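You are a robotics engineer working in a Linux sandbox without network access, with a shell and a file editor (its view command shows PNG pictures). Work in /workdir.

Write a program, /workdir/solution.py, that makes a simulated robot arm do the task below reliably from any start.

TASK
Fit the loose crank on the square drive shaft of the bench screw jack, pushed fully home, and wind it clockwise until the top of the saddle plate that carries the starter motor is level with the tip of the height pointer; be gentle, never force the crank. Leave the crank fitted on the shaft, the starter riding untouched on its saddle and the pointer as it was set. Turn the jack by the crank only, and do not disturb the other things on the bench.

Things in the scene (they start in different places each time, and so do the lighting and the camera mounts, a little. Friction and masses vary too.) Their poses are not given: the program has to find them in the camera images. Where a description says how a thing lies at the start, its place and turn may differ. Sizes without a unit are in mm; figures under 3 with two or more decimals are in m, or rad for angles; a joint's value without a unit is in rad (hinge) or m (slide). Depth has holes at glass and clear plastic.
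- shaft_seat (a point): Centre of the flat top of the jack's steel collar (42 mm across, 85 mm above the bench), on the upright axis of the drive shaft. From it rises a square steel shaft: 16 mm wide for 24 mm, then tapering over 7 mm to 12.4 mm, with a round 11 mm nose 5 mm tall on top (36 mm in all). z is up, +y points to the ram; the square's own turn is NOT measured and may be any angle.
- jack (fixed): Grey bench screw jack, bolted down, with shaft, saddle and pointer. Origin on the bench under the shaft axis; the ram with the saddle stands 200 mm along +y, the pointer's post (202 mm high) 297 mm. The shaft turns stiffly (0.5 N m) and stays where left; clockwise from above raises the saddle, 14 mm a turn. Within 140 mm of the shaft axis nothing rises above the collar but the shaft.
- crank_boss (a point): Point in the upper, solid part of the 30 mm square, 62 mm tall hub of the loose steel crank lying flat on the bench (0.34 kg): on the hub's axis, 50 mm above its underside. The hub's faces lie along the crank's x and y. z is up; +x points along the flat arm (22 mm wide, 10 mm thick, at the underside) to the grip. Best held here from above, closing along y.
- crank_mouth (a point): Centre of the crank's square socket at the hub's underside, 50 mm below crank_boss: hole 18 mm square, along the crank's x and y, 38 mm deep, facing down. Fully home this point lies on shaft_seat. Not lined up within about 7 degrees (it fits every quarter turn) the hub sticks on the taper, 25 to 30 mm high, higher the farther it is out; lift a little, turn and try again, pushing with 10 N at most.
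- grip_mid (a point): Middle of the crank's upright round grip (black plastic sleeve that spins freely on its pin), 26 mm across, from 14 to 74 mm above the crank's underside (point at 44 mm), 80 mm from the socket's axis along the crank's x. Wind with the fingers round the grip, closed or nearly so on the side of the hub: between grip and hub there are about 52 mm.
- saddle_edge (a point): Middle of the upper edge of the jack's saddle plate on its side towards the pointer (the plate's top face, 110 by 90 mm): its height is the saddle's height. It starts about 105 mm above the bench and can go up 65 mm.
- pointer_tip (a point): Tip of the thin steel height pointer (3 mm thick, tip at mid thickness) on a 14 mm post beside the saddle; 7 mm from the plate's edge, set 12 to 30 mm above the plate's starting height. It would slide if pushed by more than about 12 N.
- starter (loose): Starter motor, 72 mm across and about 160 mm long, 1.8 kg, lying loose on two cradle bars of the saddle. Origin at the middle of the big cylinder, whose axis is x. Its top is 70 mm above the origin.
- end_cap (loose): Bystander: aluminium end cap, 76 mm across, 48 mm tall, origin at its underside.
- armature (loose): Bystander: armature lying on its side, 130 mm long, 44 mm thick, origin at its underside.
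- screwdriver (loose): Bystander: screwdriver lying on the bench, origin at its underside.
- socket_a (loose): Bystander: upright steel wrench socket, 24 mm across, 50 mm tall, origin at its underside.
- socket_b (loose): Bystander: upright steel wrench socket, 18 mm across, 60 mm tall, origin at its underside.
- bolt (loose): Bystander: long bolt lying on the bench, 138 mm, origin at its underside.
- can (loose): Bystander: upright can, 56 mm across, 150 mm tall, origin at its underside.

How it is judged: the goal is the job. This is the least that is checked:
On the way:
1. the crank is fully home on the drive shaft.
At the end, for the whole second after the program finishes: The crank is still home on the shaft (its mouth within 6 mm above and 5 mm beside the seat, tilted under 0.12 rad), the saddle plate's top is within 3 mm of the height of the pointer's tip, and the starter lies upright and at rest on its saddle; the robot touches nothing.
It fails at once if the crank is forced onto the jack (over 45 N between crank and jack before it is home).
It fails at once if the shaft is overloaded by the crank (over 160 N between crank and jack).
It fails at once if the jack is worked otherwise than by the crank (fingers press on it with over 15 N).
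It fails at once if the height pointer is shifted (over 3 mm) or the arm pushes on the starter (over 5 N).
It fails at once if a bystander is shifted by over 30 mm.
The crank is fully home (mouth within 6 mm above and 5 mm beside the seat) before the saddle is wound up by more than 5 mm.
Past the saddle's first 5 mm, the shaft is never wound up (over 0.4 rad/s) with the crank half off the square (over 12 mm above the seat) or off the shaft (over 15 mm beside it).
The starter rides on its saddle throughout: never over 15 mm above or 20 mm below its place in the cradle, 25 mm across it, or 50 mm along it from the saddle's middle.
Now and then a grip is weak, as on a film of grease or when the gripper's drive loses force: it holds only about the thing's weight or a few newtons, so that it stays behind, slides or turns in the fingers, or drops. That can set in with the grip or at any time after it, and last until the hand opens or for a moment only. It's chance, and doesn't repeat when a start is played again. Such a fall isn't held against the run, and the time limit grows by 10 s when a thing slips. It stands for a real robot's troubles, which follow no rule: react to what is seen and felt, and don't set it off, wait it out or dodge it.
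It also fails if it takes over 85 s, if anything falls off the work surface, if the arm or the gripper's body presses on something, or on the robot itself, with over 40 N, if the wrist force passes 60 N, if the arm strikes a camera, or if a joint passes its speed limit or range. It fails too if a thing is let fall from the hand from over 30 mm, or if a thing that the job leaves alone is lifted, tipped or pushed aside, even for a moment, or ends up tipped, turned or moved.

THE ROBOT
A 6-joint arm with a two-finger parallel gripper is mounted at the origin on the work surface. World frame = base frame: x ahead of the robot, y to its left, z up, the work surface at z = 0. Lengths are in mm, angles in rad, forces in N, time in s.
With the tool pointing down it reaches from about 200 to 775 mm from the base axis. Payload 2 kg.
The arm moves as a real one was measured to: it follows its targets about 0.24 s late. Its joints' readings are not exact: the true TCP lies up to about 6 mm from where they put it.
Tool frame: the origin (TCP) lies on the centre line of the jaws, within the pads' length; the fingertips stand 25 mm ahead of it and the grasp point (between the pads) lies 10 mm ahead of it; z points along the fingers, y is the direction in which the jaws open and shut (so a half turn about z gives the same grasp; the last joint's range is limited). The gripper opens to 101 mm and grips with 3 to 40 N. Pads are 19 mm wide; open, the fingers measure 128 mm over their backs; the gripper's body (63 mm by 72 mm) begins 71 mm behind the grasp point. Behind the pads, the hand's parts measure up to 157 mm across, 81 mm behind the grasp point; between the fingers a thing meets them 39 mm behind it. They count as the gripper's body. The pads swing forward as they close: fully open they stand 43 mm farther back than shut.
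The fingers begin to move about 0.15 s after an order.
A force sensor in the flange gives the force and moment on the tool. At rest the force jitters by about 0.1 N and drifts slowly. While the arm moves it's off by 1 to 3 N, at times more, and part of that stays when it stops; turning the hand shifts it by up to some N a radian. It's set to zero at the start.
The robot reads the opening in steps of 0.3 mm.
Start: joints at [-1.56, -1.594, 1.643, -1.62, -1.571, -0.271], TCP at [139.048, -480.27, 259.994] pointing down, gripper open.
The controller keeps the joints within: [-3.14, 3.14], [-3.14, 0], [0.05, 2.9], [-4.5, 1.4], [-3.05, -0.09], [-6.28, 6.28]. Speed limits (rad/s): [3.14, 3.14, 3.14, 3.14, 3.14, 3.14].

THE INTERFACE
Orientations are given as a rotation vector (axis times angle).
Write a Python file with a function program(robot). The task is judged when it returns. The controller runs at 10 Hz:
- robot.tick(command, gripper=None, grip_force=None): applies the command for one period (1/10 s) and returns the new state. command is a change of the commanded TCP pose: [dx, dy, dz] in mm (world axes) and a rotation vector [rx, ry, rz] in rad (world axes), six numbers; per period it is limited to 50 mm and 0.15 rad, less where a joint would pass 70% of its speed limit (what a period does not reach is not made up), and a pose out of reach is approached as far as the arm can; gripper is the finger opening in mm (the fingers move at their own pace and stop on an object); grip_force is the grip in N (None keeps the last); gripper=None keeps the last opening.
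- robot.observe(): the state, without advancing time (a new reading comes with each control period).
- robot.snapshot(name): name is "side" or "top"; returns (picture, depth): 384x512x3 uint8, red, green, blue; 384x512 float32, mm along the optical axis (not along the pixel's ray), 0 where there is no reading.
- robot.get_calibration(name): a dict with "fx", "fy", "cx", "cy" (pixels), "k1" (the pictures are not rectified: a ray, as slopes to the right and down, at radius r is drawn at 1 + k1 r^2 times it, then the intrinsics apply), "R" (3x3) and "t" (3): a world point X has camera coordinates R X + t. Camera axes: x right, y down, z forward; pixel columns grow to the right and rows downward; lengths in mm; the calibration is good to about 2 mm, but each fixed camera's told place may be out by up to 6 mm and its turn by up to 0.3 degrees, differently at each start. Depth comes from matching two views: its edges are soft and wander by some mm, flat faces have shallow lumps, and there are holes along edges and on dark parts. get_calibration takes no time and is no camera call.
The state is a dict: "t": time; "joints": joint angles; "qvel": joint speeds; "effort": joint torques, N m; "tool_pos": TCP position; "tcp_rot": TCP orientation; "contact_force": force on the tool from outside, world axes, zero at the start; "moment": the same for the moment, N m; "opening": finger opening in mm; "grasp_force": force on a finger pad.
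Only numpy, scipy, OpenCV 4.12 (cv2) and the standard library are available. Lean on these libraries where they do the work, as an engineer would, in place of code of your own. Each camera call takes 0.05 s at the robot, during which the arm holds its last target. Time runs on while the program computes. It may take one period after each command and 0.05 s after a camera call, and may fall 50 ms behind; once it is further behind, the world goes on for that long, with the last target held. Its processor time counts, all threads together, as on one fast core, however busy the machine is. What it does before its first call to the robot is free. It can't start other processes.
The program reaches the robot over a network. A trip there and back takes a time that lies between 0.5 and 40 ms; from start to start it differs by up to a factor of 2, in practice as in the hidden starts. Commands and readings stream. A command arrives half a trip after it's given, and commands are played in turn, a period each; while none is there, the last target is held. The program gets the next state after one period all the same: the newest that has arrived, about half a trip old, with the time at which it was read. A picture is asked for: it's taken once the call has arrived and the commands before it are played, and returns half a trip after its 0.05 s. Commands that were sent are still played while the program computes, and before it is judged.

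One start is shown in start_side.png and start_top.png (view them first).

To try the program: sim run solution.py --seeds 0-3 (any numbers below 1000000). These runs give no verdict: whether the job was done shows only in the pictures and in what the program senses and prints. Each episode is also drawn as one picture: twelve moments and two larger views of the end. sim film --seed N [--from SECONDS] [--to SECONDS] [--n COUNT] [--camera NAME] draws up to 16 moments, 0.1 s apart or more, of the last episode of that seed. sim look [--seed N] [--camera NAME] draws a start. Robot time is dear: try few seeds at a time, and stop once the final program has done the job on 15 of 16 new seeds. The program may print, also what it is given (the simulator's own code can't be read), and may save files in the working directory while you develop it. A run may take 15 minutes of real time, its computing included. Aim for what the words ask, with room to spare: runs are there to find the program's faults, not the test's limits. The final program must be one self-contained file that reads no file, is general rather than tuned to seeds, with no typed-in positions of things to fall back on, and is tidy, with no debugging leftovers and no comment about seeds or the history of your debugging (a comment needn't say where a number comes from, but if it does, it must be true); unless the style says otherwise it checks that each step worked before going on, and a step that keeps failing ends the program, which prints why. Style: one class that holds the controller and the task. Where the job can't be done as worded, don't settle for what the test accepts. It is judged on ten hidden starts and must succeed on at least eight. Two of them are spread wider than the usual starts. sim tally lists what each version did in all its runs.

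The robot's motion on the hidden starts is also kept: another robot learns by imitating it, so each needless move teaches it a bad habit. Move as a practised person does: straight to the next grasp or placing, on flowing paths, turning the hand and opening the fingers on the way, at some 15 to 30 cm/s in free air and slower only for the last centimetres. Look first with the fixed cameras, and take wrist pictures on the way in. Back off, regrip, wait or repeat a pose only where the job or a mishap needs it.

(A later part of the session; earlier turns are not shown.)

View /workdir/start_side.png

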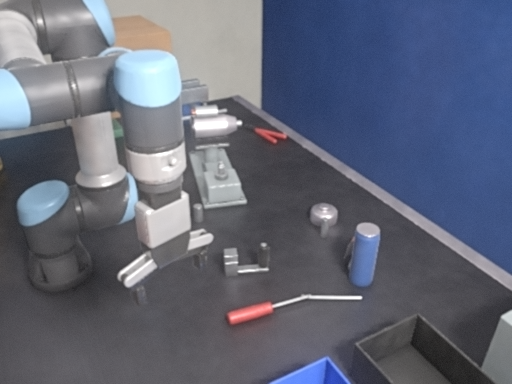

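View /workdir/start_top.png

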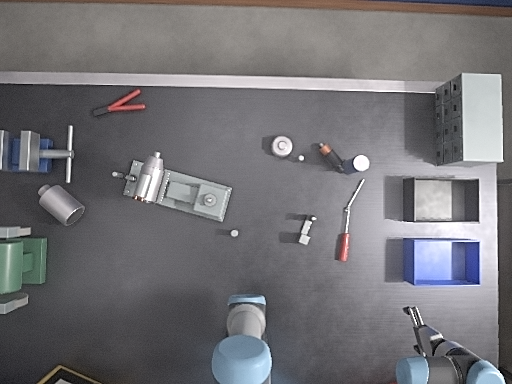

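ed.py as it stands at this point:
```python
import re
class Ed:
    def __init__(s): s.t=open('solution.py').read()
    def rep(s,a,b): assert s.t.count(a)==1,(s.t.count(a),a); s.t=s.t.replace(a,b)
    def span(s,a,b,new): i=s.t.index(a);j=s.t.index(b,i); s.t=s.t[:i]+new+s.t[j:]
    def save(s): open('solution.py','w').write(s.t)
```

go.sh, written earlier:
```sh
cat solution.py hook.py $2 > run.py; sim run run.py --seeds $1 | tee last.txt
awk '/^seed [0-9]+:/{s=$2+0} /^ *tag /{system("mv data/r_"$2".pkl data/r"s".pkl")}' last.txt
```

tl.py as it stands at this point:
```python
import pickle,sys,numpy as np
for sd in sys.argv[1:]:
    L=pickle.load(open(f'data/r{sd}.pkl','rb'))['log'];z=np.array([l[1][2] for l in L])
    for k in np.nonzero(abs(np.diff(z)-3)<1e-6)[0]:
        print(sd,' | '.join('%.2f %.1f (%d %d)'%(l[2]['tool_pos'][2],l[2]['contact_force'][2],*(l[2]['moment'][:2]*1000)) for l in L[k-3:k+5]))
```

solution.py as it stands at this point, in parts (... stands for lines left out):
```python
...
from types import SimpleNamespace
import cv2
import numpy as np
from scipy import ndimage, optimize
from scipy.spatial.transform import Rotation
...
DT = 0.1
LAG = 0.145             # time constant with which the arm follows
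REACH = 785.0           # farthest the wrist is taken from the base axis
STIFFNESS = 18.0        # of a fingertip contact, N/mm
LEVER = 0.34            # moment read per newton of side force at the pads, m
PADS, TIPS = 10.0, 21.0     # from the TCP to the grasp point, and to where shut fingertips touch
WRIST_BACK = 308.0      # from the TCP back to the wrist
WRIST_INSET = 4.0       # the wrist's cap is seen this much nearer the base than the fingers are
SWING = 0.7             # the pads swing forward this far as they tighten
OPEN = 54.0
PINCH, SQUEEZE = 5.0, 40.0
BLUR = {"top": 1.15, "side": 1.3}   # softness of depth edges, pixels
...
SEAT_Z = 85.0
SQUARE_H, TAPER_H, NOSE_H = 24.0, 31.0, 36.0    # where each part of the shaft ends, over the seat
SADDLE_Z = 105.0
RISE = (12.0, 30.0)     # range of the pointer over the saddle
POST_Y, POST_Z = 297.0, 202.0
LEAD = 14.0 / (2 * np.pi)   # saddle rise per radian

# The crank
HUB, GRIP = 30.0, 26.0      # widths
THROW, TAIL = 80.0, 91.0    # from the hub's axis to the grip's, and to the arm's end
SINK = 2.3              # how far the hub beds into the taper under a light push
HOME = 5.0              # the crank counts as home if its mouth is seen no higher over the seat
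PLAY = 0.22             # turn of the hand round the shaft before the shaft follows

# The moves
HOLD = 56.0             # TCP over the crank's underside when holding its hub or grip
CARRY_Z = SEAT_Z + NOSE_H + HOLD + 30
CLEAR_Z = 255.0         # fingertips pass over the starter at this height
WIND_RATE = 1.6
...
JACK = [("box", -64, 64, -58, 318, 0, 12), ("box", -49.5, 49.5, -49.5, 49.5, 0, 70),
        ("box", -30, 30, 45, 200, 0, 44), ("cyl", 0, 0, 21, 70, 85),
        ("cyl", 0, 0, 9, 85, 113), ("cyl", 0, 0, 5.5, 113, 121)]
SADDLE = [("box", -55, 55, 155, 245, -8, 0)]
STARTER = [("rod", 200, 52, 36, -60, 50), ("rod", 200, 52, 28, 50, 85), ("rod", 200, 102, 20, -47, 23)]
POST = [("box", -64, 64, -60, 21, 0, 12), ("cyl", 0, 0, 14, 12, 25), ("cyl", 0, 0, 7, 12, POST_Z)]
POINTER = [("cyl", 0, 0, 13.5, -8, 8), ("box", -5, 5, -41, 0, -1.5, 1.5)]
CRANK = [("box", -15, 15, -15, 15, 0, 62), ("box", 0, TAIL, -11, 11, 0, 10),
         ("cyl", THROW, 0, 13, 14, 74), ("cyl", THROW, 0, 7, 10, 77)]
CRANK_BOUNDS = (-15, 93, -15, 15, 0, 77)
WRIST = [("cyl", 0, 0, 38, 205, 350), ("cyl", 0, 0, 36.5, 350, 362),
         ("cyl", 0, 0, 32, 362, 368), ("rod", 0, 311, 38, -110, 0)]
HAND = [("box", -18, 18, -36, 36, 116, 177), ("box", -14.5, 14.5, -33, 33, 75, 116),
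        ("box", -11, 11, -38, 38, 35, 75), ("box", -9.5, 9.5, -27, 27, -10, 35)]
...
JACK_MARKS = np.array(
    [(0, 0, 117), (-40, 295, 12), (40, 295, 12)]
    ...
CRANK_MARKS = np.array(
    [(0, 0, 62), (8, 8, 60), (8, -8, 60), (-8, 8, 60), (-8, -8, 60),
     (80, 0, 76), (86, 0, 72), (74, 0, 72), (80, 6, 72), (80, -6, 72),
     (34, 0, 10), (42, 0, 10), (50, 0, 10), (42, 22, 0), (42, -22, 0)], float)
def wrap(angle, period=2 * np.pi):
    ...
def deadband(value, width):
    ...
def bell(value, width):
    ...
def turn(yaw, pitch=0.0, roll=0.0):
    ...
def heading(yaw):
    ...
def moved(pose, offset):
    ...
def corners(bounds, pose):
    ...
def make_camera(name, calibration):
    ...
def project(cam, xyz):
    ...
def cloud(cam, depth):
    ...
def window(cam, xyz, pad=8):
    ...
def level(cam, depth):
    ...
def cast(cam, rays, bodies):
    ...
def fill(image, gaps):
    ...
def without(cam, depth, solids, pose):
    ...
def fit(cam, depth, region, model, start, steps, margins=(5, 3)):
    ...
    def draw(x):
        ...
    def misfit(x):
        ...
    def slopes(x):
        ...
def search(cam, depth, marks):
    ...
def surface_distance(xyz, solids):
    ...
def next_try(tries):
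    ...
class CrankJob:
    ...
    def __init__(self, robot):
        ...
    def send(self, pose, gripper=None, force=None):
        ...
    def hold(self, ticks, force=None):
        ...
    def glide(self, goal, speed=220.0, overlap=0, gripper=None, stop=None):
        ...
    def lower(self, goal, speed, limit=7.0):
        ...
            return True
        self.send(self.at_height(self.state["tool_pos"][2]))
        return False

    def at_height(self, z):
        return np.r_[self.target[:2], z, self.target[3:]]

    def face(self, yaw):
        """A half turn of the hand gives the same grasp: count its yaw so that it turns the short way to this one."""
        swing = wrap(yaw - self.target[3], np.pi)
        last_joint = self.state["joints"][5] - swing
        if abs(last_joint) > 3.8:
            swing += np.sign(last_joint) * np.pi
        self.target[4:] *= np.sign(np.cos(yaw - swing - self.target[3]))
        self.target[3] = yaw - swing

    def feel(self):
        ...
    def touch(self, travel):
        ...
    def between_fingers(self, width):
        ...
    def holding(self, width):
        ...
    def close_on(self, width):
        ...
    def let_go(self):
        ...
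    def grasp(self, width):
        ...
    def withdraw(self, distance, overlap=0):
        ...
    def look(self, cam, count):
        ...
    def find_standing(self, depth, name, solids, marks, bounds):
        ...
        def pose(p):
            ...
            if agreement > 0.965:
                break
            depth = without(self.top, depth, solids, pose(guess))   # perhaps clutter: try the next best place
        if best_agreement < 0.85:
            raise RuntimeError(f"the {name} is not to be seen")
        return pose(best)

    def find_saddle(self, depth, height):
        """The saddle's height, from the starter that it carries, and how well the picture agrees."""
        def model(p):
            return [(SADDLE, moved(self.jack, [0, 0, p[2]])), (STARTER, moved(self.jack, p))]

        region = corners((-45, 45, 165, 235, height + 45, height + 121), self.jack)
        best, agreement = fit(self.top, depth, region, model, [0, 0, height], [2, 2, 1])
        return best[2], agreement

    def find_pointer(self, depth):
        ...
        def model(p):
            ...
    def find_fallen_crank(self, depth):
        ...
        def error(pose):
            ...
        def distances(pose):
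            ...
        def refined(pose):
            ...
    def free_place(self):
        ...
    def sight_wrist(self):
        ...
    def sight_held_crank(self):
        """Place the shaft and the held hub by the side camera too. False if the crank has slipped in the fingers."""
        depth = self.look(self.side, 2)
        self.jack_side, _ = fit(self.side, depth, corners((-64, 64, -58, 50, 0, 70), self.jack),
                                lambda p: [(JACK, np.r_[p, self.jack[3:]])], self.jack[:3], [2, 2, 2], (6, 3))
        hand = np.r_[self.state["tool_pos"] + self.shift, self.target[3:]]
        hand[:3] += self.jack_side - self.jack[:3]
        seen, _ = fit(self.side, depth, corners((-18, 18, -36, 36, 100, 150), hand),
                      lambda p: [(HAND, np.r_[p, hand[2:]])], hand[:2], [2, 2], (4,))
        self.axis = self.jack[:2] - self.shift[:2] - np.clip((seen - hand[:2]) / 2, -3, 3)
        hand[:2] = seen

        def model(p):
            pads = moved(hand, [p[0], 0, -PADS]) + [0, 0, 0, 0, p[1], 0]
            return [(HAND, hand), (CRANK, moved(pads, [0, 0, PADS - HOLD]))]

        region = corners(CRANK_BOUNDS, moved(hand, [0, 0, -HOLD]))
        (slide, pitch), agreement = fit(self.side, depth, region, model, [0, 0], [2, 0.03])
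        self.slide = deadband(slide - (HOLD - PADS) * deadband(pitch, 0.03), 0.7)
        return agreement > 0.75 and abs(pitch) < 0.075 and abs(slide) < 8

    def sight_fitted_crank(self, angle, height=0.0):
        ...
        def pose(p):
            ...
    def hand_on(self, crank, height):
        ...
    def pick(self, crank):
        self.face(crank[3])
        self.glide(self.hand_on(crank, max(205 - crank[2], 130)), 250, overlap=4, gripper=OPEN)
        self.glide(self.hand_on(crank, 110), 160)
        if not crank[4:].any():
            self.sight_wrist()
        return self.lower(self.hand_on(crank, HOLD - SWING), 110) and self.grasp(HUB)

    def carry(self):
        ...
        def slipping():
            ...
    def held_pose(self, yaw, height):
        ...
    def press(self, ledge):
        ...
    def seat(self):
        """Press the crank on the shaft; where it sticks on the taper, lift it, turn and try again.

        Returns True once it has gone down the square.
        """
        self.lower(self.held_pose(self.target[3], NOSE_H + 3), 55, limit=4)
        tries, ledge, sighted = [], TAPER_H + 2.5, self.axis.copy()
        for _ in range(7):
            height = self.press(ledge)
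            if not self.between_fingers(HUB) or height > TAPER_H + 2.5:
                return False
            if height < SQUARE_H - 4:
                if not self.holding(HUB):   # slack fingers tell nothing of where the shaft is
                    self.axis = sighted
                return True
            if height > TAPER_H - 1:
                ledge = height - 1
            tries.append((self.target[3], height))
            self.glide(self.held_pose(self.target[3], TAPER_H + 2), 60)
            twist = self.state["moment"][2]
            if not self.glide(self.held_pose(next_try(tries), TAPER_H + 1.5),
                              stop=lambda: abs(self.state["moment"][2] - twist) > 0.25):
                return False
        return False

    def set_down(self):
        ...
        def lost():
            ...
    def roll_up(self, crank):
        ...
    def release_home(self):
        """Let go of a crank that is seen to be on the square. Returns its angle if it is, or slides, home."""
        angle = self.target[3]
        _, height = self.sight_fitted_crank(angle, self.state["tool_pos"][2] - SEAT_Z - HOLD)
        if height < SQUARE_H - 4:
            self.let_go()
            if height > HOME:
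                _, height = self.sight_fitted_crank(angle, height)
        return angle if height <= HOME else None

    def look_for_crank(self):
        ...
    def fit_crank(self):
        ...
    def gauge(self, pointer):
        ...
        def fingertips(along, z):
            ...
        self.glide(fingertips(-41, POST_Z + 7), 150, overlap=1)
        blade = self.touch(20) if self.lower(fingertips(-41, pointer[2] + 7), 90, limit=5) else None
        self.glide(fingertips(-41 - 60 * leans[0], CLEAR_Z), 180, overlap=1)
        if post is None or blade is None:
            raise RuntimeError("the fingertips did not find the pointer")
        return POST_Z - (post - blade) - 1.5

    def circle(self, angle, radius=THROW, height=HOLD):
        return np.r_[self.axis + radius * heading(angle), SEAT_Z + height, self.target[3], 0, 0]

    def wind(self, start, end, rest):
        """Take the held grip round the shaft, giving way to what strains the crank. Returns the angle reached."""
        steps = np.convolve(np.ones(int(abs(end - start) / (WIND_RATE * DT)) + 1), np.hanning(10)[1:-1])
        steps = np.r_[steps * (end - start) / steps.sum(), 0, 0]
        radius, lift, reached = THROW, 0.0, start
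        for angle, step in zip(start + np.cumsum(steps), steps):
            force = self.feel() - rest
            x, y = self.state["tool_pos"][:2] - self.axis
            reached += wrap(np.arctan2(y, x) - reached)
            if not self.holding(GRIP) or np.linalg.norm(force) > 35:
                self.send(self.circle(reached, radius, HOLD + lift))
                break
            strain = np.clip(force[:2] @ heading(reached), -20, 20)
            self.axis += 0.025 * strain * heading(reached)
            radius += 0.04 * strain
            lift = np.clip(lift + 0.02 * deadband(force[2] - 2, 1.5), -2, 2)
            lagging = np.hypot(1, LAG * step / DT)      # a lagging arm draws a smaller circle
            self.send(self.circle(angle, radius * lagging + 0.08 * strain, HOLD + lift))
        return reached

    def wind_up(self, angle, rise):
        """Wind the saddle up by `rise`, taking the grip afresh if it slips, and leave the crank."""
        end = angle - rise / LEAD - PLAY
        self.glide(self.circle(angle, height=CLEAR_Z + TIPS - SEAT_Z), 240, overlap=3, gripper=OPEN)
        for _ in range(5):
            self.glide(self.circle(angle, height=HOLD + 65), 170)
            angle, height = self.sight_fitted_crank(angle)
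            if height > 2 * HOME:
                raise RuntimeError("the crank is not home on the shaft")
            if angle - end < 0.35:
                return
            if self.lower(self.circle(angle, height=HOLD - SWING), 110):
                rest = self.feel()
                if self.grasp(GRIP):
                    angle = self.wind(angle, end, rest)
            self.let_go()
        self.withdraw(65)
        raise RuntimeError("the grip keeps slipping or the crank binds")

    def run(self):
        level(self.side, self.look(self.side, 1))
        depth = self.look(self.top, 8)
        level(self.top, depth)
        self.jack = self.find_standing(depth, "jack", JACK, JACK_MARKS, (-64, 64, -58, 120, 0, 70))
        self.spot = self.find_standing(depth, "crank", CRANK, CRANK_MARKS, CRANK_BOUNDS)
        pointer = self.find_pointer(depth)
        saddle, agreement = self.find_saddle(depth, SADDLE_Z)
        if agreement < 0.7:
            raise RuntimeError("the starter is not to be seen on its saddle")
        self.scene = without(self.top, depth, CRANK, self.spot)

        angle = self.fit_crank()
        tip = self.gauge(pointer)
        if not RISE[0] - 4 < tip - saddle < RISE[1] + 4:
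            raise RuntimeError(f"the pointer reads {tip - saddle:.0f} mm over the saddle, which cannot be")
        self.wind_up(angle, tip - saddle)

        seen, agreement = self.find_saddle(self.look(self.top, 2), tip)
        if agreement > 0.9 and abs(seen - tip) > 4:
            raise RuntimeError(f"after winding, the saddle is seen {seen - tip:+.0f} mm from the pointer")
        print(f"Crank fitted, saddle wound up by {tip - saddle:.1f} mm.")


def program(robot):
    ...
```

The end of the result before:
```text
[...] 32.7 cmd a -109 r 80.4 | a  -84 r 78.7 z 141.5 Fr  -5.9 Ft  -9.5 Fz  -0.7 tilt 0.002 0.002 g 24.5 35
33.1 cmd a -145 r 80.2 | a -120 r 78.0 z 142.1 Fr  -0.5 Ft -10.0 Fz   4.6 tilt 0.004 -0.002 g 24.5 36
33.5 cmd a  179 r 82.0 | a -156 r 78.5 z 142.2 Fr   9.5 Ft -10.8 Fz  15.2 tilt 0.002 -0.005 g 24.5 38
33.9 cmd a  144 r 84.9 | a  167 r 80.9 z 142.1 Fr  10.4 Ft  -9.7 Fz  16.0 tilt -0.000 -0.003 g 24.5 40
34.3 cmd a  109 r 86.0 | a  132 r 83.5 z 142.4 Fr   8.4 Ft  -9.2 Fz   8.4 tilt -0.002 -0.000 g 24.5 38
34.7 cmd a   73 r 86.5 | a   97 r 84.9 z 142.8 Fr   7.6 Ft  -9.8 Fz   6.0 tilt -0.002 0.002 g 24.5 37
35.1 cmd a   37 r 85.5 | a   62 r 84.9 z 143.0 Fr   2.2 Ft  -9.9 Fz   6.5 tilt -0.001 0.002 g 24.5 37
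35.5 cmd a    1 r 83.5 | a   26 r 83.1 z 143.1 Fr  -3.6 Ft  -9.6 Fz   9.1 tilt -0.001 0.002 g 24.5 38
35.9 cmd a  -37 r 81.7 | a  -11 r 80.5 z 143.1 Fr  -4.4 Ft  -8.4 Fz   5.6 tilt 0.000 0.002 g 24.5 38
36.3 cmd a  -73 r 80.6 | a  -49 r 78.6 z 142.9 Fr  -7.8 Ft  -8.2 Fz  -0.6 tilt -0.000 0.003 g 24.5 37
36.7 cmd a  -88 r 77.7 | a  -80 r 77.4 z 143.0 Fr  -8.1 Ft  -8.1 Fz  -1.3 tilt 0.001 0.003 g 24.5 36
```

```bash
cd /workdir && cat > edit9.py <<'E'
from ed import Ed
e=Ed()
e.rep('''            if height < SQUARE_H - 4:
                if not self.holding''','''            if height < ON_SQUARE:
                self.send(self.held_pose(self.target[3], height + 0.2))
                if not self.holding''')
e.rep('''        if height < SQUARE_H - 4:
            self.let_go()''','''        if height < ON_SQUARE:
            self.let_go()''')
e.rep('''HOME = 5.0              # the crank counts as home if its mouth is seen no higher over the seat
''','''ON_SQUARE, HOME = 17.0, 5.0     # heights of the mouth below which the crank counts as such
''')
e.rep("deadband(force[2] - 2, 1.5), -2, 2)","deadband(force[2] - 2, 1.5), -2, 5)")
e.save()
E
python3 edit9.py; cat wl.py; cat > xs.py <<'E'
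def tweak(job,rec):
    job.gauge=lambda p:p[2]+8
E
bash go.sh 17 xs.py | tail -12; python3 wl.py 17 3
```

```text
import pickle,sys,numpy as np
from solution import *
d=pickle.load(open(f'data/r{sys.argv[1]}.pkl','rb'))
ax=[c[2] for c in d['calls'] if c[0]=='seat'][-1]
for ph,c,s in [l for l in d['log'] if l[0]=='wind'][::int(sys.argv[2]) if len(sys.argv)>2 else 1]:
    p=s['tool_pos'][:2]-ax;r=np.hypot(*p);u=p/r;t=np.array([u[1],-u[0]]);F=np.array([-s['moment'][1],s['moment'][0]])/.31
    tz=Rotation.from_rotvec(s['tcp_rot']).apply([0,0,1])
    print('%.1f cmd a %4.0f r %.1f | a %4.0f r %.1f z %.1f Fr %5.1f Ft %5.1f Fz %5.1f tilt %.3f %.3f g %.1f %.0f'%(s['t'],np.degrees(np.arctan2(*(c[:2]-ax)[::-1])),np.hypot(*(c[:2]-ax)),np.degrees(np.arctan2(p[1],p[0])),r,s['tool_pos'][2],F@u,F@t,s['contact_force'][2],*tz[:2],s['opening'],s['grasp_force']))
    16.6-16.7 sight_fitted_crank (-0.30630819365869116, 2.1775586989654285) ((array([-0.31,  2.18]), 0.98), array([534.01,   5.03]))
    16.7-17.5 lower True 
    17.5-18.7 close_on True [609.88 -20.13]
    18.7-25.8 wind -10.080086608686257 (array([532.07,   4.24]), -21)
    26.7-26.9 sight_fitted_crank (-10.073723798494184, -0.38788834804889827) ((array([-10.07,  -0.39]), 0.95), array([532.07,   4.24]))
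    15.4-26.9 wind_up None 
    27.1-27.1 find_saddle (125.09993368383186, 0.9972602739726028) 
    Crank fitted, saddle wound up by 21.2 mm.
    peak {'pick': 6, 'lower': 5, 'close_on': 9, 'carry': 6, 'press': 5, 'seat': 7, 'release_home': 5, 'wind_up': 10, 'wind': 18}
    tag 9.21
seed 17 drawn, picture: /workdir/pics/film_39_17.png
1 run
18.8 cmd a  -18 r 80.0 | a  -18 r 80.0 z 141.0 Fr   0.0 Ft   0.2 Fz   1.1 tilt 0.000 -0.000 g 24.5 36
19.1 cmd a  -26 r 80.6 | a  -19 r 80.0 z 141.0 Fr  -0.3 Ft  -0.6 Fz   0.1 tilt -0.000 0.000 g 24.5 36
19.4 cmd a  -49 r 82.0 | a  -30 r 80.4 z 141.0 Fr  -0.7 Ft  -1.3 Fz   0.9 tilt 0.000 0.000 g 24.5 36
19.7 cmd a  -77 r 81.6 | a  -53 r 80.1 z 141.3 Fr  -2.2 Ft  -9.0 Fz   0.2 tilt 0.002 0.002 g 24.5 36
20.0 cmd a -104 r 81.7 | a  -79 r 80.1 z 141.9 Fr  -0.1 Ft  -8.9 Fz   2.0 tilt 0.003 0.000 g 24.5 36
20.3 cmd a -131 r 82.1 | a -106 r 80.2 z 142.2 Fr   2.6 Ft  -8.5 Fz   4.0 tilt 0.004 -0.002 g 24.5 36
20.6 cmd a -158 r 83.0 | a -134 r 80.5 z 142.2 Fr   6.3 Ft  -8.3 Fz   7.6 tilt 0.003 -0.003 g 24.5 36
20.9 cmd a  175 r 84.2 | a -161 r 81.1 z 142.0 Fr   7.5 Ft  -8.3 Fz   8.9 tilt 0.001 -0.004 g 24.5 37
21.2 cmd a  148 r 84.5 | a  172 r 81.5 z 142.0 Fr   0.8 Ft  -8.4 Fz   6.2 tilt 0.001 -0.003 g 24.5 36
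21.5 cmd a  121 r 83.4 | a  145 r 81.2 z 142.1 Fr  -1.4 Ft  -8.2 Fz   4.8 tilt 0.000 -0.002 g 24.5 36
21.8 cmd a   93 r 82.8 | a  118 r 80.6 z 142.2 Fr  -0.7 Ft  -8.3 Fz   4.1 tilt -0.001 -0.001 g 24.5 37
22.1 cmd a   66 r 82.1 | a   90 r 80.2 z 142.1 Fr  -2.4 Ft  -8.1 Fz   3.6 tilt -0.002 -0.001 g 24.5 37
22.4 cmd a   38 r 81.5 | a   63 r 79.9 z 141.9 Fr  -2.2 Ft  -8.1 Fz   2.1 tilt -0.002 0.000 g 24.5 36
22.7 cmd a   11 r 81.6 | a   36 r 79.7 z 141.7 Fr  -0.5 Ft  -8.3 Fz   0.0 tilt -0.002 0.002 g 24.5 36
23.0 cmd a  -17 r 82.1 | a    8 r 79.7 z 141.6 Fr  -0.8 Ft  -8.5 Fz  -0.7 tilt -0.001 0.002 g 24.5 36
23.3 cmd a  -44 r 82.5 | a  -20 r 79.8 z 141.5 Fr  -2.8 Ft  -8.6 Fz  -3.1 tilt -0.001 0.002 g 24.5 36
23.6 cmd a  -71 r 82.5 | a  -47 r 80.0 z 141.7 Fr  -4.5 Ft  -8.7 Fz  -2.1 tilt 0.000 0.002 g 24.5 36
23.9 cmd a  -99 r 82.4 | a  -74 r 80.2 z 142.1 Fr  -4.1 Ft  -8.5 Fz  -1.3 tilt 0.002 0.002 g 24.5 36
24.2 cmd a -126 r 82.5 | a -101 r 80.4 z 142.4 Fr  -1.7 Ft  -8.3 Fz  -0.4 tilt 0.003 -0.000 g 24.5 36
24.5 cmd a -152 r 83.0 | a -128 r 80.7 z 142.5 Fr   2.1 Ft  -8.0 Fz   3.2 tilt 0.003 -0.002 g 24.5 36
24.8 cmd a -179 r 83.8 | a -155 r 81.0 z 142.3 Fr   5.7 Ft  -8.1 Fz   7.6 tilt 0.001 -0.003 g 24.5 37
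25.1 cmd a  156 r 83.7 | a  178 r 81.3 z 142.1 Fr   3.3 Ft  -8.1 Fz   8.3 tilt 0.001 -0.003 g 24.5 37
25.4 cmd a  142 r 81.8 | a  155 r 81.3 z 142.2 Fr  -0.0 Ft  -7.9 Fz   6.3 tilt 0.000 -0.002 g 24.5 37
25.7 cmd a  141 r 81.4 | a  144 r 81.1 z 142.2 Fr  -0.6 Ft  -7.7 Fz   5.2 tilt -0.000 -0.002 g 24.5 37
```

```bash
cd /workdir && cat > edit10.py <<'E'
from ed import Ed
e=Ed()
e.span('    def face(self, yaw):','        self.target[4:] *=','''    def face(self, yaw, spare=0.8):
        """A half turn of the hand gives the same grasp: count its yaw so that it turns the short way to this one.

        It turns the long way if the last joint would otherwise have less than `spare` of its range left.
        """
        swing = wrap(yaw - self.target[3], np.pi)
        last_joint = self.state["joints"][5] - swing
        if abs(last_joint) > 2 * np.pi - spare:
            swing += np.sign(last_joint) * np.pi
''')
e.rep("self.face(crank[3])","self.face(crank[3], spare=3.0)")
e.span('    def wind_up(self','    def run(self','''    def over_grip(self, angle, height):
        """Hand pose on the grip's axis with the jaws closing along its path, where the crank has play."""
        self.face(angle)
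        return np.r_[self.circle(angle, THROW, height)[:3], angle, 0, 0]

    def wind_up(self, angle, rise):
        """Wind the saddle up by `rise`, taking the grip afresh if it slips, and leave the crank."""
        end = angle - rise / LEAD - PLAY
        self.glide(self.over_grip(angle, CLEAR_Z + TIPS - SEAT_Z), 240, overlap=3, gripper=OPEN)
        self.glide(self.over_grip(angle, HOLD + 65), 170)
        for _ in range(5):
            angle, height = self.sight_fitted_crank(angle)
            if height > 2 * HOME:
                raise RuntimeError("the crank is not home on the shaft")
            if angle - end < 0.35:
                return
            if self.lower(self.over_grip(angle, HOLD - SWING), 110):
                rest = self.feel()
                if self.grasp(GRIP):
                    angle = self.wind(angle, end, rest)
            self.withdraw(65)
        raise RuntimeError("the grip keeps slipping or the crank binds")

''')
e.rep("def circle(self, angle, radius=THROW, height=HOLD):","def circle(self, angle, radius, height):")
e.save()
E
python3 edit10.py; cat > xl.py <<'E'
exec(open('xp.py').read())
_tw=tweak
def tweak(job,rec):
    _tw(job,rec);g=job.gauge;s=job.seat
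    def g2(p):
        global REACH
        a=g(p);REACH=np.linalg.norm(p[:2])-22;b=g(p);print('TWICE',a,b);return a
    def s2(): job.axis+=[3.5,-3.5];return s()
    job.gauge=g2;job.seat=s2
E
cat xp.py > xl2.py; tail -n +2 xl.py >> xl2.py; bash go.sh 19 xl2.py
```

```text
seed 19: ran (55.61 s, 0.38 s of it while the program computed)
  peaks (forces smoothed over 0.04 s; joint_speed as a share of its limit): {'wrist_N': 24.38, 'joint_speed': 0.34}
  printed:
    0.7-0.8 find_standing [547.67  35.35   0.    -0.26   0.     0.  ] 
    0.8-0.9 find_standing [ 581.14 -235.42    0.     -0.02    0.      0.  ] 
    0.9-0.9 find_pointer [623.07 321.84 129.8   -0.26   0.     0.  ] 
    0.9-0.9 find_saddle (102.61956960818056, 0.9955869373345102) 
    3.6-3.6 sight_wrist None [4.68 5.96 0.  ]
    3.6-4.3 lower True 
    4.3-5.4 close_on True [ 576.44 -242.52]
    1.0-5.4 pick True 
    7.6-7.7 sight_wrist None [3.62 2.43 0.  ]
    7.7-8.0 sight_held_crank True ((array([-1.64,  0.01]), 0.88), array([543.95,  32.95]))
    5.4-8.0 carry True 
    8.0-8.7 lower True 
    8.7-11.4 press 29.887607282258415 (array([547.05,  29.53]), -17)
    12.7-14.5 press 26.502966847502847 (array([544.93,  30.3 ]), -60)
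    15.5-19.4 press 0.22617847317607698 (array([544.68,  30.37]), -87)
    8.0-19.5 seat True 
    19.5-19.6 sight_fitted_crank (-1.4739094061757638, -0.9257032711330223) ((array([-1.47, -0.93]), 1.0), array([544.68,  30.37]))
    19.5-19.9 release_home -1.5148673823044518 
    1.0-19.9 fit_crank -1.5148673823044518 
    22.5-24.2 touch 222.73857085363397 
    24.6-25.6 lower True 
    25.6-27.1 touch 155.12500703838893 
    19.9-27.9 gauge 132.88643618475496 
    28.8-30.6 touch 223.4574626249544 
    31.0-32.0 lower True 
    32.0-33.7 touch 155.76450290829612 
    27.9-34.5 gauge 132.80704028334173 
    TWICE 132.88643618475496 132.80704028334173
    34.5-34.5 over_grip [549.15 -49.5  276.    -1.51   0.     0.  ] 
    35.8-35.8 over_grip [549.15 -49.5  206.    -1.51   0.     0.  ] 
    36.4-36.6 sight_fitted_crank (-1.4784095719629662, -2.4411690107449684) ((array([-1.48, -2.44]), 0.97), array([544.68,  30.37]))
    36.6-36.6 over_grip [552.06 -49.29 140.3   -1.48   0.     0.  ] 
    36.6-37.4 lower True 
    37.4-38.6 close_on True [551.97 -49.3 ]
    38.6-48.2 wind -15.267614728927288 (array([541.41,  35.96]), -85)
    48.2-49.0 withdraw None 
    49.0-49.1 sight_fitted_crank (-15.211136716293195, -1.7785172732922891) ((array([-15.21,  -1.78]), 1.0), array([541.41,  35.96]))
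    34.5-49.1 wind_up None 
    49.3-49.3 find_saddle (133.0925437199635, 0.9903930131004367) 
    Crank fitted, saddle wound up by 30.3 mm.
    50.5-52.1 lower True 
    52.1-53.8 touch 155.6153049255886 
    PLATE - TIP 1.99
    peak {'pick': 4, 'lower': 4, 'close_on': 3, 'carry': 6, 'press': 5, 'seat': 7, 'release_home': 1, 'gauge': 5, 'touch': 3, 'wind_up': 3, 'wind': 24, 'withdraw': 8, '': 5}
    tag -13.36
seed 19 drawn, picture: /workdir/pics/film_40_19.png
1 run
```

```bash
cd /workdir && sed -i "s/QUIET={/QUIET={'over_grip',/" hook.py; python3 wl.py 19 4; cat o.txt; cat xt2.py; cat > a18.py <<'E'
import pickle,sys,time,solution
from solution import *
np.set_printoptions(linewidth=200,precision=2,suppress=True,legacy='1.25')
class Fake:
    def __init__(s,d): s.d=d;s.q=[];s.st=d['pics'][0][4]
    def get_calibration(s,n): return s.d['cal'][n]
    def observe(s): return s.st
    def snapshot(s,n): p=s.q.pop(0);s.st=p[4];return p[2],p[3]
for sd,err in {7:.8,8:-.6,9:-.6,16:.69,17:1.61,18:.16,19:1.99}.items():
    d=pickle.load(open(f'data/r{sd}.pkl','rb'));r=Fake(d);j=CrankJob(r);r.q=d['pics'][:9];S0=j.look(j.side,1);level(j.side,S0);D=j.look(j.top,6);level(j.top,D)
    j.jack=j.find_standing(D,'',JACK,JACK_MARKS,(-64,64,-58,120,0,70))
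    top=j.find_saddle(D,105)[0]
    jz=[fit(j.top,D,corners(b,j.jack),lambda p:[(JACK,np.r_[p,j.jack[3:]])],j.jack[:3],[2,2,2])[0][2] for b in [(-64,64,-58,50,0,70),(-64,64,70,120,0,44)]]
    r.q=[p for p in d['pics'] if p[0]=='sight_held_crank'][:2];S=j.look(j.side,2)
    out=[]
    for s in (S0,S):
        js,a0=fit(j.side,s,corners((-64,64,-58,130,0,70),j.jack),lambda p:[(JACK,np.r_[p,j.jack[3:]])],j.jack[:3],[2,2,2],(6,3));J=np.r_[js,j.jack[3:]]
        b,a=fit(j.side,s,corners((-55,60,155,235,95,226),J),lambda p:[(SADDLE,moved(J,[0,0,p[2]])),(STARTER,moved(J,p))],[0,0,105],[2,2,1]);out+=[round(js[2],1),round(a0,2),b,round(a,2)]
    print(sd,'true %.1f top %.1f err %.1f'%(top+err,top,-err),np.array(jz),*out)
E
python3 a18.py
```

```text
38.7 cmd a  -85 r 80.0 | a  -85 r 80.0 z 140.8 Fr  -0.1 Ft   0.5 Fz  -0.6 tilt -0.000 0.000 g 24.5 36
39.1 cmd a -100 r 81.0 | a  -88 r 80.0 z 140.9 Fr   0.1 Ft  -0.9 Fz  -1.9 tilt -0.000 0.000 g 24.5 36
39.5 cmd a -135 r 81.5 | a -112 r 79.9 z 142.0 Fr  -1.0 Ft  -9.9 Fz   3.1 tilt 0.004 -0.001 g 24.5 35
39.9 cmd a -171 r 83.1 | a -147 r 80.1 z 142.4 Fr  11.1 Ft -10.6 Fz  13.9 tilt 0.002 -0.005 g 24.5 37
40.3 cmd a  153 r 85.9 | a  176 r 82.0 z 142.5 Fr  10.2 Ft  -9.2 Fz  15.7 tilt 0.001 -0.003 g 24.5 40
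40.7 cmd a  117 r 86.3 | a  140 r 83.8 z 143.0 Fr   5.6 Ft  -8.7 Fz   6.3 tilt -0.001 -0.001 g 24.5 37
41.1 cmd a   81 r 86.2 | a  104 r 84.4 z 143.3 Fr   3.4 Ft  -9.1 Fz   3.9 tilt -0.002 0.000 g 24.5 36
41.5 cmd a   44 r 84.8 | a   68 r 83.7 z 143.3 Fr  -2.1 Ft  -9.4 Fz   3.0 tilt -0.002 0.000 g 24.5 36
41.9 cmd a    7 r 82.7 | a   31 r 81.7 z 143.4 Fr  -7.5 Ft  -9.3 Fz   6.0 tilt -0.002 0.001 g 24.5 37
42.3 cmd a  -31 r 81.4 | a   -6 r 79.5 z 143.6 Fr  -6.9 Ft  -8.0 Fz   5.2 tilt -0.001 0.002 g 24.5 37
42.7 cmd a  -69 r 81.3 | a  -45 r 78.3 z 143.6 Fr  -9.1 Ft  -7.9 Fz  -0.4 tilt -0.001 0.003 g 24.5 36
43.1 cmd a -106 r 81.5 | a  -82 r 78.0 z 143.9 Fr -10.9 Ft  -8.1 Fz  -3.8 tilt 0.001 0.003 g 24.5 36
43.5 cmd a -142 r 81.9 | a -119 r 78.5 z 144.3 Fr  -8.5 Ft  -8.2 Fz  -2.7 tilt 0.003 0.001 g 24.5 36
43.9 cmd a -177 r 83.4 | a -154 r 79.8 z 144.3 Fr   0.8 Ft  -8.6 Fz   4.6 tilt 0.002 -0.002 g 24.5 37
44.3 cmd a  148 r 85.1 | a  170 r 81.7 z 144.0 Fr   4.9 Ft  -8.5 Fz   9.3 tilt 0.000 -0.002 g 24.5 38
44.7 cmd a  114 r 85.0 | a  136 r 83.2 z 144.1 Fr   6.1 Ft  -8.5 Fz   6.4 tilt -0.002 -0.001 g 24.5 37
45.1 cmd a   78 r 83.9 | a  101 r 83.5 z 144.4 Fr   7.8 Ft  -8.7 Fz   3.3 tilt -0.002 0.001 g 24.5 37
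45.5 cmd a   42 r 81.9 | a   66 r 82.4 z 144.6 Fr   7.4 Ft  -8.6 Fz   3.5 tilt -0.001 0.003 g 24.5 37
45.9 cmd a    5 r 80.3 | a   29 r 80.4 z 144.8 Fr   7.5 Ft  -8.2 Fz   1.8 tilt 0.001 0.003 g 24.5 37
46.3 cmd a  -34 r 79.9 | a   -9 r 78.5 z 144.7 Fr   3.6 Ft  -8.0 Fz   0.6 tilt 0.002 0.002 g 24.5 37
46.7 cmd a  -73 r 80.1 | a  -48 r 77.5 z 144.5 Fr  -2.9 Ft  -8.2 Fz  -2.9 tilt 0.001 0.002 g 24.5 36
47.1 cmd a -111 r 81.3 | a  -87 r 77.5 z 144.6 Fr  -7.5 Ft  -8.3 Fz  -3.3 tilt 0.001 0.002 g 24.5 36
47.5 cmd a -147 r 82.4 | a -125 r 78.6 z 144.8 Fr  -9.5 Ft  -8.1 Fz  -3.1 tilt 0.003 0.001 g 24.5 36
47.9 cmd a -162 r 80.9 | a -154 r 80.0 z 144.6 Fr  -5.0 Ft  -7.8 Fz   2.2 tilt 0.003 -0.001 g 24.5 37
3349 {'w': 5.0, 'tip': 39.0, 'cr': 13.5, 'ct': 8.5, 'fr': 14.5, 'ft': 26, 'sig': 1.12, 'pr': 7, 'ws': 0.55, 'wl': 3.4, 'ls': 1.7, 'll': 4.15, 'ss': 1, 'floor': 0.2, 'gk': 0.015, 'pt': 202, 'be': 21, 'fix': 1} [133.17 120.12 129.1  121.51 127.47 133.99 121.7 ]
3347 {'w': 5.0, 'tip': 39.0, 'cr': 13.5, 'ct': 8.5, 'fr': 14.5, 'ft': 26, 'sig': 1.17, 'pr': 7, 'ws': 0.55, 'wl': 3.4, 'ls': 1.9, 'll': 4.15, 'ss': 1, 'floor': 0.2, 'gk': 0.015, 'pt': 202, 'be': 21, 'fix': 1} [133.3  120.24 129.22 121.64 127.57 133.98 121.81]
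3347 {'w': 5.0, 'tip': 39.0, 'cr': 13.5, 'ct': 8.5, 'fr': 14.5, 'ft': 26, 'sig': 1.17, 'pr': 7, 'ws': 0.55, 'wl': 3.4, 'ls': 1.9, 'll': 4.15, 'ss': 1, 'floor': 0.2, 'gk': 0.015, 'pt': 202, 'be': 21, 'fix': 1} [133.3  120.24 129.22 121.64 127.57 133.98 121.81]
3312 {'w': 5.0, 'tip': 39.0, 'cr': 13.5, 'ct': 8.5, 'fr': 14.0, 'ft': 25.0, 'sig': 1.145, 'pr': 7, 'ws': 0.5, 'wl': 3.4, 'ls': 1.8, 'll': 3.8, 'ss': 1, 'floor': 0.1, 'gk': 0.007, 'pt': 202, 'be': 21, 'fix': 1} [133.23 120.22 129.16 121.59 127.51 133.96 121.75]
3311 {'w': 5.0, 'tip': 39.0, 'cr': 13.5, 'ct': 8.5, 'fr': 14.0, 'ft': 25.0, 'sig': 1.145, 'pr': 7, 'ws': 0.5, 'wl': 3.4, 'ls': 1.7, 'll': 3.8, 'ss': 1, 'floor': 0.1, 'gk': 0.007, 'pt': 202, 'be': 21, 'fix': 1} [133.23 120.21 129.15 121.58 127.5  133.95 121.75]
def after(job,rec):
    j=job.jack;I=np.mean([p[2][...,1] for p in rec.pics[:8] if p[1]=='top'],0).astype(np.float32)
    y,x=np.meshgrid(np.arange(280,315,.25),np.arange(-20,20,.25))
    uv=project(job.top,np.dstack([x,y,0*x+202])@turn(j[2]).T+[*j[:2],0]).astype(np.float32)
    k=(-ndimage.gaussian_laplace(cv2.remap(I,uv[...,0],uv[...,1],cv2.INTER_CUBIC),18,mode='nearest')).argmax();px,py=x.flat[k],y.flat[k]
    R=turn(j[2]);yaw=job.target[3]+wrap(j[2]+np.pi/2-job.target[3],np.pi)
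    at=lambda y,z:np.r_[j[:2]-job.shift[:2]+(R@[px,py+y,0])[:2],z+25,yaw,0,0]
    def touch(n):
        job.hold(4);F=[];Z=[]
        for i in range(n):
            job.send(job.target-[0,0,.35,0,0,0]);F.append(job.state['contact_force'][2]);Z.append(job.state['tool_pos'][2])
            if i>3 and F[-1]-np.mean(F[-10:-2])>2.2: break
        f=F[-1]-np.mean(F[-10:-2]);job.send(job.target+[0,0,3,0,0,0]);return Z[-1]+f/18,f
    job.glide(np.r_[job.target[:2],290,job.target[3:]],gripper=0.,overlap=2);job.glide(at(0,265),300);job.glide(at(0,207),120);job.hold(3);job.shift=job.sight_wrist();a=touch(50)
    job.glide(at(0,212),overlap=1);job.glide(at(-37,212));job.glide(at(-37,142+a[0]-227),120);b=touch(95);job.look(job.top,1);job.glide(at(-37,160))
    print('TOUCH post %.2f (%.1f) blade %.2f (%.1f) tip %.2f'%(*a,*b,202-(a[0]-b[0])-1.5))
def tweak(job,rec):
    def run():
        d=job.look(job.top,24);level(job.top,d);job.jack=job.find_jack(d)
    job.run=run
7 true 107.0 top 106.2 err -0.8 [-0.39 -0.67] -2.3 0.93 [  2.7   -0.61 107.72] 0.88 -2.9 0.94 [  0.15   0.98 108.13] 0.77
8 true 102.7 top 103.3 err 0.6 [-0.38  0.35] -1.2 0.9 [ 25.15  -2.09 108.55] 0.76 -0.8 0.92 [  5.79  -3.78 104.4 ] 0.87
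9 true 103.2 top 103.8 err 0.6 [0.54 0.3 ] -2.4 0.95 [  6.01   0.5  104.58] 0.88 -0.9 0.95 [  4.23  -1.06 102.89] 0.89
16 true 103.7 top 103.0 err -0.7 [-0.09 -1.13] 0.8 0.91 [  4.99   0.87 101.73] 0.83 -0.4 0.92 [  4.76   2.   104.32] 0.79
17 true 105.9 top 104.3 err -1.6 [-1.08 -0.3 ] -1.1 0.89 [ -1.82   0.48 106.97] 0.86 -0.8 0.94 [ -2.91   1.63 106.06] 0.8
18 true 105.1 top 105.0 err -0.2 [0.6  0.08] -0.6 0.9 [  5.18  -1.15 106.55] 0.84 -0.8 0.93 [  5.77  -1.66 106.16] 0.63
19 true 104.4 top 102.4 err -2.0 [-0.83  0.32] 0.2 0.94 [  2.04  -4.2  101.23] 0.85 -0.1 0.92 [  1.82  -5.12 102.23] 0.65
```

```bash
cd /workdir && cat > edit11.py <<'E'
from ed import Ed
e=Ed()
e.span('        self.jack_side, _ = fit(','        hand = np.r_[self.state["tool_pos"] + self.shift','''        self.jack_side = self.place_jack(self.side, depth)
''')
e.rep('''    def find_saddle(self''','''    def place_jack(self, cam, depth):
        """The jack's position as this camera sees it, so that heights can be read against its housing."""
        return fit(cam, depth, corners((-64, 64, -58, 50, 0, 70), self.jack),
                   lambda p: [(JACK, np.r_[p, self.jack[3:]])], self.jack[:3], [2, 2, 2], (6, 3))[0]

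    def find_saddle(self''')
e.rep('''        self.spot = self.find_standing''','''        self.jack[2] = self.place_jack(self.top, depth)[2]
        self.spot = self.find_standing''')
e.span('    def circle(self','    def over_grip','''    def wind(self, start, end, rest):
        """Take the held grip round the shaft, giving way to what strains the crank. Returns the angle reached."""
        def circle(angle, radius):
            return np.r_[centre + radius * heading(angle), SEAT_Z + HOLD + lift, self.target[3:]]

        steps = np.convolve(np.ones(int(abs(end - start) / (WIND_RATE * DT)) + 1), np.hanning(10)[1:-1])
        steps = np.r_[steps * (end - start) / steps.sum(), 0, 0]
        centre, radius, lift, reached = self.axis - SAG * heading(start), THROW, 0.0, start
        for angle, step in zip(start + np.cumsum(steps), steps):
            force = self.feel() - rest
            x, y = self.state["tool_pos"][:2] - centre
            reached += wrap(np.arctan2(y, x) - reached)
            if not self.holding(GRIP) or np.linalg.norm(force) > 35:
                self.send(circle(reached, radius))
                break
            strain = np.clip(force[:2] @ heading(reached), -20, 20)
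            centre += 0.025 * strain * heading(reached)
            radius += 0.04 * strain
            lift = np.clip(lift + 0.02 * deadband(force[2] - 2, 1.5), -2, 4)
            lagging = np.hypot(1, LAG * step / DT)      # a lagging arm draws a smaller circle
            self.send(circle(angle, radius * lagging + 0.08 * strain))
        return reached

''')
e.rep("np.r_[self.circle(angle, THROW, height)[:3], angle, 0, 0]","np.r_[self.axis + THROW * heading(angle), SEAT_Z + height, angle, 0, 0]")
e.rep('''PLAY = 0.22 ''','''SAG = 2.0               # how far the grip of the fitted crank leans out until it is wound
PLAY = 0.22 ''')
e.save()
E
python3 edit11.py; bash go.sh 20-21 xp.py | grep -vE "tag|lower"; python3 wl.py 20 5; python3 wl.py 21 5
```

```text
seed 20: ran (48.56 s, 0.57 s of it while the program computed)
  peaks (forces smoothed over 0.04 s; joint_speed as a share of its limit): {'wrist_N': 21.39, 'joint_speed': 0.56}
  printed:
    0.7-0.8 find_standing [490.3   84.58   0.     0.     0.     0.  ] 
    0.8-0.8 place_jack [490.58  84.67  -0.24] 
    0.8-1.0 find_standing [ 464.37 -341.08    0.     -1.22    0.      0.  ] 
    1.0-1.0 find_pointer [485.41 382.82 125.75   0.     0.     0.  ] 
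    1.0-1.0 find_saddle (104.74334044090843, 1.0) 
    3.1-3.2 sight_wrist None [3.54 1.95 0.  ]
    3.9-5.0 close_on True [ 458.58 -343.85]
    1.1-5.0 pick True 
    7.9-8.0 sight_wrist None [ 3.84 -0.12  0.  ]
    8.1-8.2 place_jack [482.85  81.62  -0.84] 
    8.0-8.2 sight_held_crank True ((array([-2.66,  0.01]), 0.91), array([485.24,  84.68]))
    5.0-8.2 carry True 
    8.9-12.3 press 25.076078829813866 (array([483.71,  85.08]), -37)
    13.1-14.0 press 29.612330533766738 (array([483.56,  85.13]), -55)
    15.3-19.4 press 0.006267883999584001 (array([483.07,  84.71]), -16)
    8.2-19.5 seat True 
    19.5-19.7 sight_fitted_crank (-0.23456962746161786, -0.31840112783540814) ((array([-0.23, -0.32]), 0.91), array([483.07,  84.71]))
    19.5-20.0 release_home -0.27082833071603163 
    1.1-20.0 fit_crank -0.27082833071603163 
    22.7-24.3 touch 223.11603608052567 
    25.7-28.0 touch 148.99439061151688 
    20.0-28.8 gauge 126.3783545309912 
    30.7-30.9 sight_fitted_crank (-0.2540988074817157, -3.048112570205471) ((array([-0.25, -3.05]), 0.9), array([483.07,  84.71]))
    31.7-32.9 close_on True [560.44  64.34]
    32.9-40.1 wind -10.15431279036845 (array([483.07,  84.71]), -15)
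    40.1-40.9 withdraw None 
    40.9-41.0 sight_fitted_crank (-10.094847507756958, 1.6693510270735887) ((array([-10.09,   1.67]), 0.96), array([483.07,  84.71]))
    28.8-41.0 wind_up None 
    41.2-41.2 find_saddle (126.31535640966597, 0.9990645463049579) 
    Crank fitted, saddle wound up by 21.6 mm.
    44.7-46.7 touch 148.5129409672284 
    PLATE - TIP 1.02
seed 21: ran (76.7 s, 1.43 s of it while the program computed)
  peaks (forces smoothed over 0.04 s; joint_speed as a share of its limit): {'wrist_N': 16.78, 'joint_speed': 0.42}
  printed:
    0.7-0.8 find_standing [602.85  36.72   0.    -0.24   0.     0.  ] 
    0.8-0.8 place_jack [602.91  36.7   -0.06] 
    0.8-1.0 find_standing [ 571.44 -146.3     0.     -0.81    0.      0.  ] 
    1.0-1.0 find_pointer [676.12 325.73 133.06  -0.24   0.     0.  ] 
    1.0-1.1 find_saddle (105.61648855712784, 0.995697074010327) 
    3.9-3.9 sight_wrist None [2.   0.96 0.  ]
    4.6-5.7 close_on True [ 567.7  -148.91]
    1.1-5.7 pick True 
    7.6-7.7 sight_wrist None [ 2.1  -0.35  0.  ]
    7.9-7.9 place_jack [599.67  37.53  -1.34] 
    7.7-8.0 sight_held_crank False ((array([-0.35,  0.08]), 0.94), array([600.08,  35.42]))
    5.7-8.0 carry False 
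    8.2-8.2 free_place [ 563.5  -131.77] 
    8.2-12.4 set_down False 
    12.4-12.9 withdraw None 
    15.5-15.9 find_fallen_crank [ 567.05 -128.     -0.51   -0.76    0.     -0.02] ((array([ 628.61, -184.5 ,    0.9 ,    2.35,    0.04,   -0.05]), 0.92), array([600.08,  35.42]))
    18.1-18.2 sight_wrist None [ 3.62 -0.16  0.  ]
    18.9-20.0 close_on True [ 562.16 -129.18]
    15.9-20.0 pick True 
    21.8-21.9 sight_wrist None [ 1.89 -0.11  0.  ]
    22.0-22.1 place_jack [599.61  38.1   -0.67] 
    21.9-22.2 sight_held_crank False ((array([-1.67,  0.32]), 0.95), array([600.46,  35.95]))
    20.0-22.2 carry False 
    22.4-22.4 free_place [ 563.5  -131.77] 
    22.4-26.6 set_down False 
    26.6-27.1 withdraw None 
    29.7-30.1 find_fallen_crank [ 555.24 -118.66    0.85   -0.75    0.02   -0.01] ((array([ 556.51, -119.3 ,    0.38,   -0.75,   -0.  ,   -0.01]), 1.0), array([600.46,  35.95]))
    32.3-32.4 sight_wrist None [2.89 1.55 0.  ]
    33.1-34.2 close_on True [ 551.94 -120.65]
    30.1-34.2 pick True 
    35.9-36.0 sight_wrist None [ 1.26 -0.55  0.  ]
    36.1-36.1 place_jack [599.8   37.78  -1.77] 
    36.0-36.2 sight_held_crank True ((array([ 1.09, -0.03]), 0.94), array([601.01,  36.16]))
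    34.2-36.2 carry True 
    36.9-41.0 press 22.57372265166461 (array([600.88,  34.72]), -43)
    41.8-45.9 press -0.5450032707524883 (array([600.5 ,  34.76]), -53)
    36.2-46.0 seat True 
    46.0-46.2 sight_fitted_crank (-0.9028077033923592, 0.39010819345328007) ((array([-0.9 ,  0.39]), 0.99), array([600.5 ,  34.76]))
    46.0-46.5 release_home -0.9173046222364101 
    1.1-46.5 fit_crank -0.9173046222364101 
    49.1-50.9 touch 222.54893520822176 
    52.3-56.1 touch 151.51931663990337 
    46.5-56.9 gauge 129.4703814316816 
    58.8-58.9 sight_fitted_crank (-0.855768683579911, -3.1516710155005705) ((array([-0.86, -3.15]), 0.99), array([600.5 ,  34.76]))
    59.7-60.9 close_on True [651.63 -26.79]
    60.9-68.7 wind -11.792474792727972 (array([600.5 ,  34.76]), -49)
    68.7-69.5 withdraw None 
    69.5-69.7 sight_fitted_crank (-11.731213074427526, 1.1435616843361387) ((array([-11.73,   1.14]), 0.99), array([600.5 ,  34.76]))
    56.9-69.7 wind_up None 
    69.9-69.9 find_saddle (130.27840354525694, 0.962510897994769) 
    Crank fitted, saddle wound up by 23.9 mm.
    72.9-74.9 touch 151.06242774097842 
    PLATE - TIP 1.04
seed 20 drawn, picture: /workdir/pics/film_42_20.png
seed 21 drawn, picture: /workdir/pics/film_42_21.png
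2 run
33.0 cmd a  -15 r 78.0 | a  -15 r 80.0 z 140.9 Fr  -0.1 Ft   0.2 Fz  -0.4 tilt -0.000 -0.000 g 24.5 36
33.5 cmd a  -38 r 80.9 | a  -22 r 79.3 z 141.3 Fr   4.5 Ft  -2.1 Fz   1.4 tilt 0.002 0.000 g 24.5 36
34.0 cmd a  -83 r 82.1 | a  -59 r 80.3 z 142.1 Fr  -0.5 Ft -10.7 Fz   6.0 tilt 0.004 0.001 g 24.5 36
34.5 cmd a -129 r 84.2 | a -104 r 81.8 z 143.2 Fr   6.9 Ft  -9.8 Fz  10.6 tilt 0.006 -0.003 g 24.5 39
35.0 cmd a -173 r 88.2 | a -149 r 84.3 z 143.1 Fr  11.8 Ft  -9.1 Fz  13.1 tilt 0.002 -0.004 g 24.5 39
35.5 cmd a  144 r 87.3 | a  167 r 85.3 z 143.3 Fr  -2.5 Ft  -9.3 Fz   2.8 tilt 0.001 -0.003 g 24.5 37
36.0 cmd a   98 r 84.5 | a  123 r 82.9 z 143.6 Fr  -3.8 Ft -10.0 Fz   7.1 tilt -0.000 -0.002 g 24.5 38
36.5 cmd a   52 r 80.7 | a   77 r 79.9 z 143.6 Fr  -7.7 Ft  -8.7 Fz   5.8 tilt -0.002 -0.001 g 24.5 39
37.0 cmd a    5 r 80.1 | a   30 r 77.9 z 143.4 Fr  -3.6 Ft  -8.1 Fz   3.1 tilt -0.002 0.001 g 24.5 37
37.5 cmd a  -42 r 81.3 | a  -17 r 78.0 z 143.3 Fr  -6.5 Ft  -8.6 Fz   0.4 tilt -0.001 0.003 g 24.5 37
38.0 cmd a  -87 r 82.5 | a  -63 r 79.4 z 144.0 Fr  -6.9 Ft  -8.7 Fz   2.8 tilt 0.001 0.003 g 24.5 37
38.5 cmd a -131 r 84.1 | a -107 r 81.4 z 144.8 Fr   1.0 Ft  -8.6 Fz   4.2 tilt 0.004 -0.001 g 24.5 37
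39.0 cmd a -174 r 86.4 | a -150 r 83.4 z 144.5 Fr   9.5 Ft  -8.8 Fz   9.5 tilt 0.001 -0.004 g 24.5 38
39.5 cmd a  147 r 84.7 | a  167 r 84.1 z 144.5 Fr   3.2 Ft  -8.7 Fz   6.3 tilt -0.000 -0.002 g 24.5 38
40.0 cmd a  139 r 83.4 | a  142 r 83.2 z 144.5 Fr   0.8 Ft  -8.4 Fz   5.4 tilt -0.001 -0.002 g 24.5 38
61.0 cmd a  -49 r 78.0 | a  -50 r 80.0 z 140.8 Fr  -0.2 Ft  -0.2 Fz  -0.6 tilt -0.000 0.000 g 24.5 36
61.5 cmd a  -73 r 80.7 | a  -56 r 79.0 z 141.2 Fr   2.5 Ft  -1.7 Fz  -0.0 tilt 0.001 -0.000 g 24.5 36
62.0 cmd a -119 r 81.9 | a  -94 r 79.7 z 142.1 Fr  -1.4 Ft -10.0 Fz   3.9 tilt 0.004 -0.000 g 24.5 35
62.5 cmd a -164 r 83.8 | a -139 r 80.5 z 142.5 Fr   5.0 Ft  -9.4 Fz  10.3 tilt 0.004 -0.003 g 24.5 36
63.0 cmd a  151 r 86.3 | a  175 r 82.6 z 142.3 Fr   2.7 Ft  -8.6 Fz   8.3 tilt 0.001 -0.003 g 24.5 36
63.5 cmd a  107 r 85.4 | a  131 r 83.2 z 142.5 Fr  -0.3 Ft  -9.0 Fz   6.1 tilt -0.001 -0.002 g 24.5 36
64.0 cmd a   61 r 83.3 | a   86 r 82.1 z 142.7 Fr  -4.0 Ft  -9.1 Fz   6.5 tilt -0.002 -0.001 g 24.5 36
64.5 cmd a   15 r 80.6 | a   40 r 80.0 z 142.8 Fr  -3.1 Ft  -8.2 Fz   5.5 tilt -0.001 0.001 g 24.5 36
65.0 cmd a  -32 r 80.7 | a   -7 r 78.5 z 143.0 Fr  -0.2 Ft  -7.9 Fz   1.8 tilt 0.001 0.002 g 24.5 36
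65.5 cmd a  -78 r 81.2 | a  -53 r 78.4 z 142.9 Fr  -4.0 Ft  -8.1 Fz  -0.4 tilt 0.001 0.002 g 24.5 35
66.0 cmd a -124 r 82.1 | a -100 r 79.2 z 143.4 Fr  -2.9 Ft  -8.4 Fz  -2.3 tilt 0.002 0.001 g 24.5 36
66.5 cmd a -169 r 83.8 | a -145 r 80.7 z 143.3 Fr   3.2 Ft  -8.6 Fz   2.2 tilt 0.002 -0.002 g 24.5 36
67.0 cmd a  147 r 85.5 | a  171 r 82.5 z 142.9 Fr   3.8 Ft  -9.0 Fz   5.1 tilt -0.000 -0.002 g 24.5 37
67.5 cmd a  103 r 84.4 | a  127 r 82.7 z 143.0 Fr   2.3 Ft  -9.2 Fz   4.5 tilt -0.002 -0.001 g 24.5 36
68.0 cmd a   59 r 81.5 | a   82 r 81.4 z 143.2 Fr  -0.1 Ft  -9.0 Fz   6.2 tilt -0.002 0.000 g 24.5 37
68.5 cmd a   44 r 79.3 | a   49 r 79.8 z 143.4 Fr   2.2 Ft  -7.8 Fz   4.8 tilt -0.000 0.002 g 24.5 37
```

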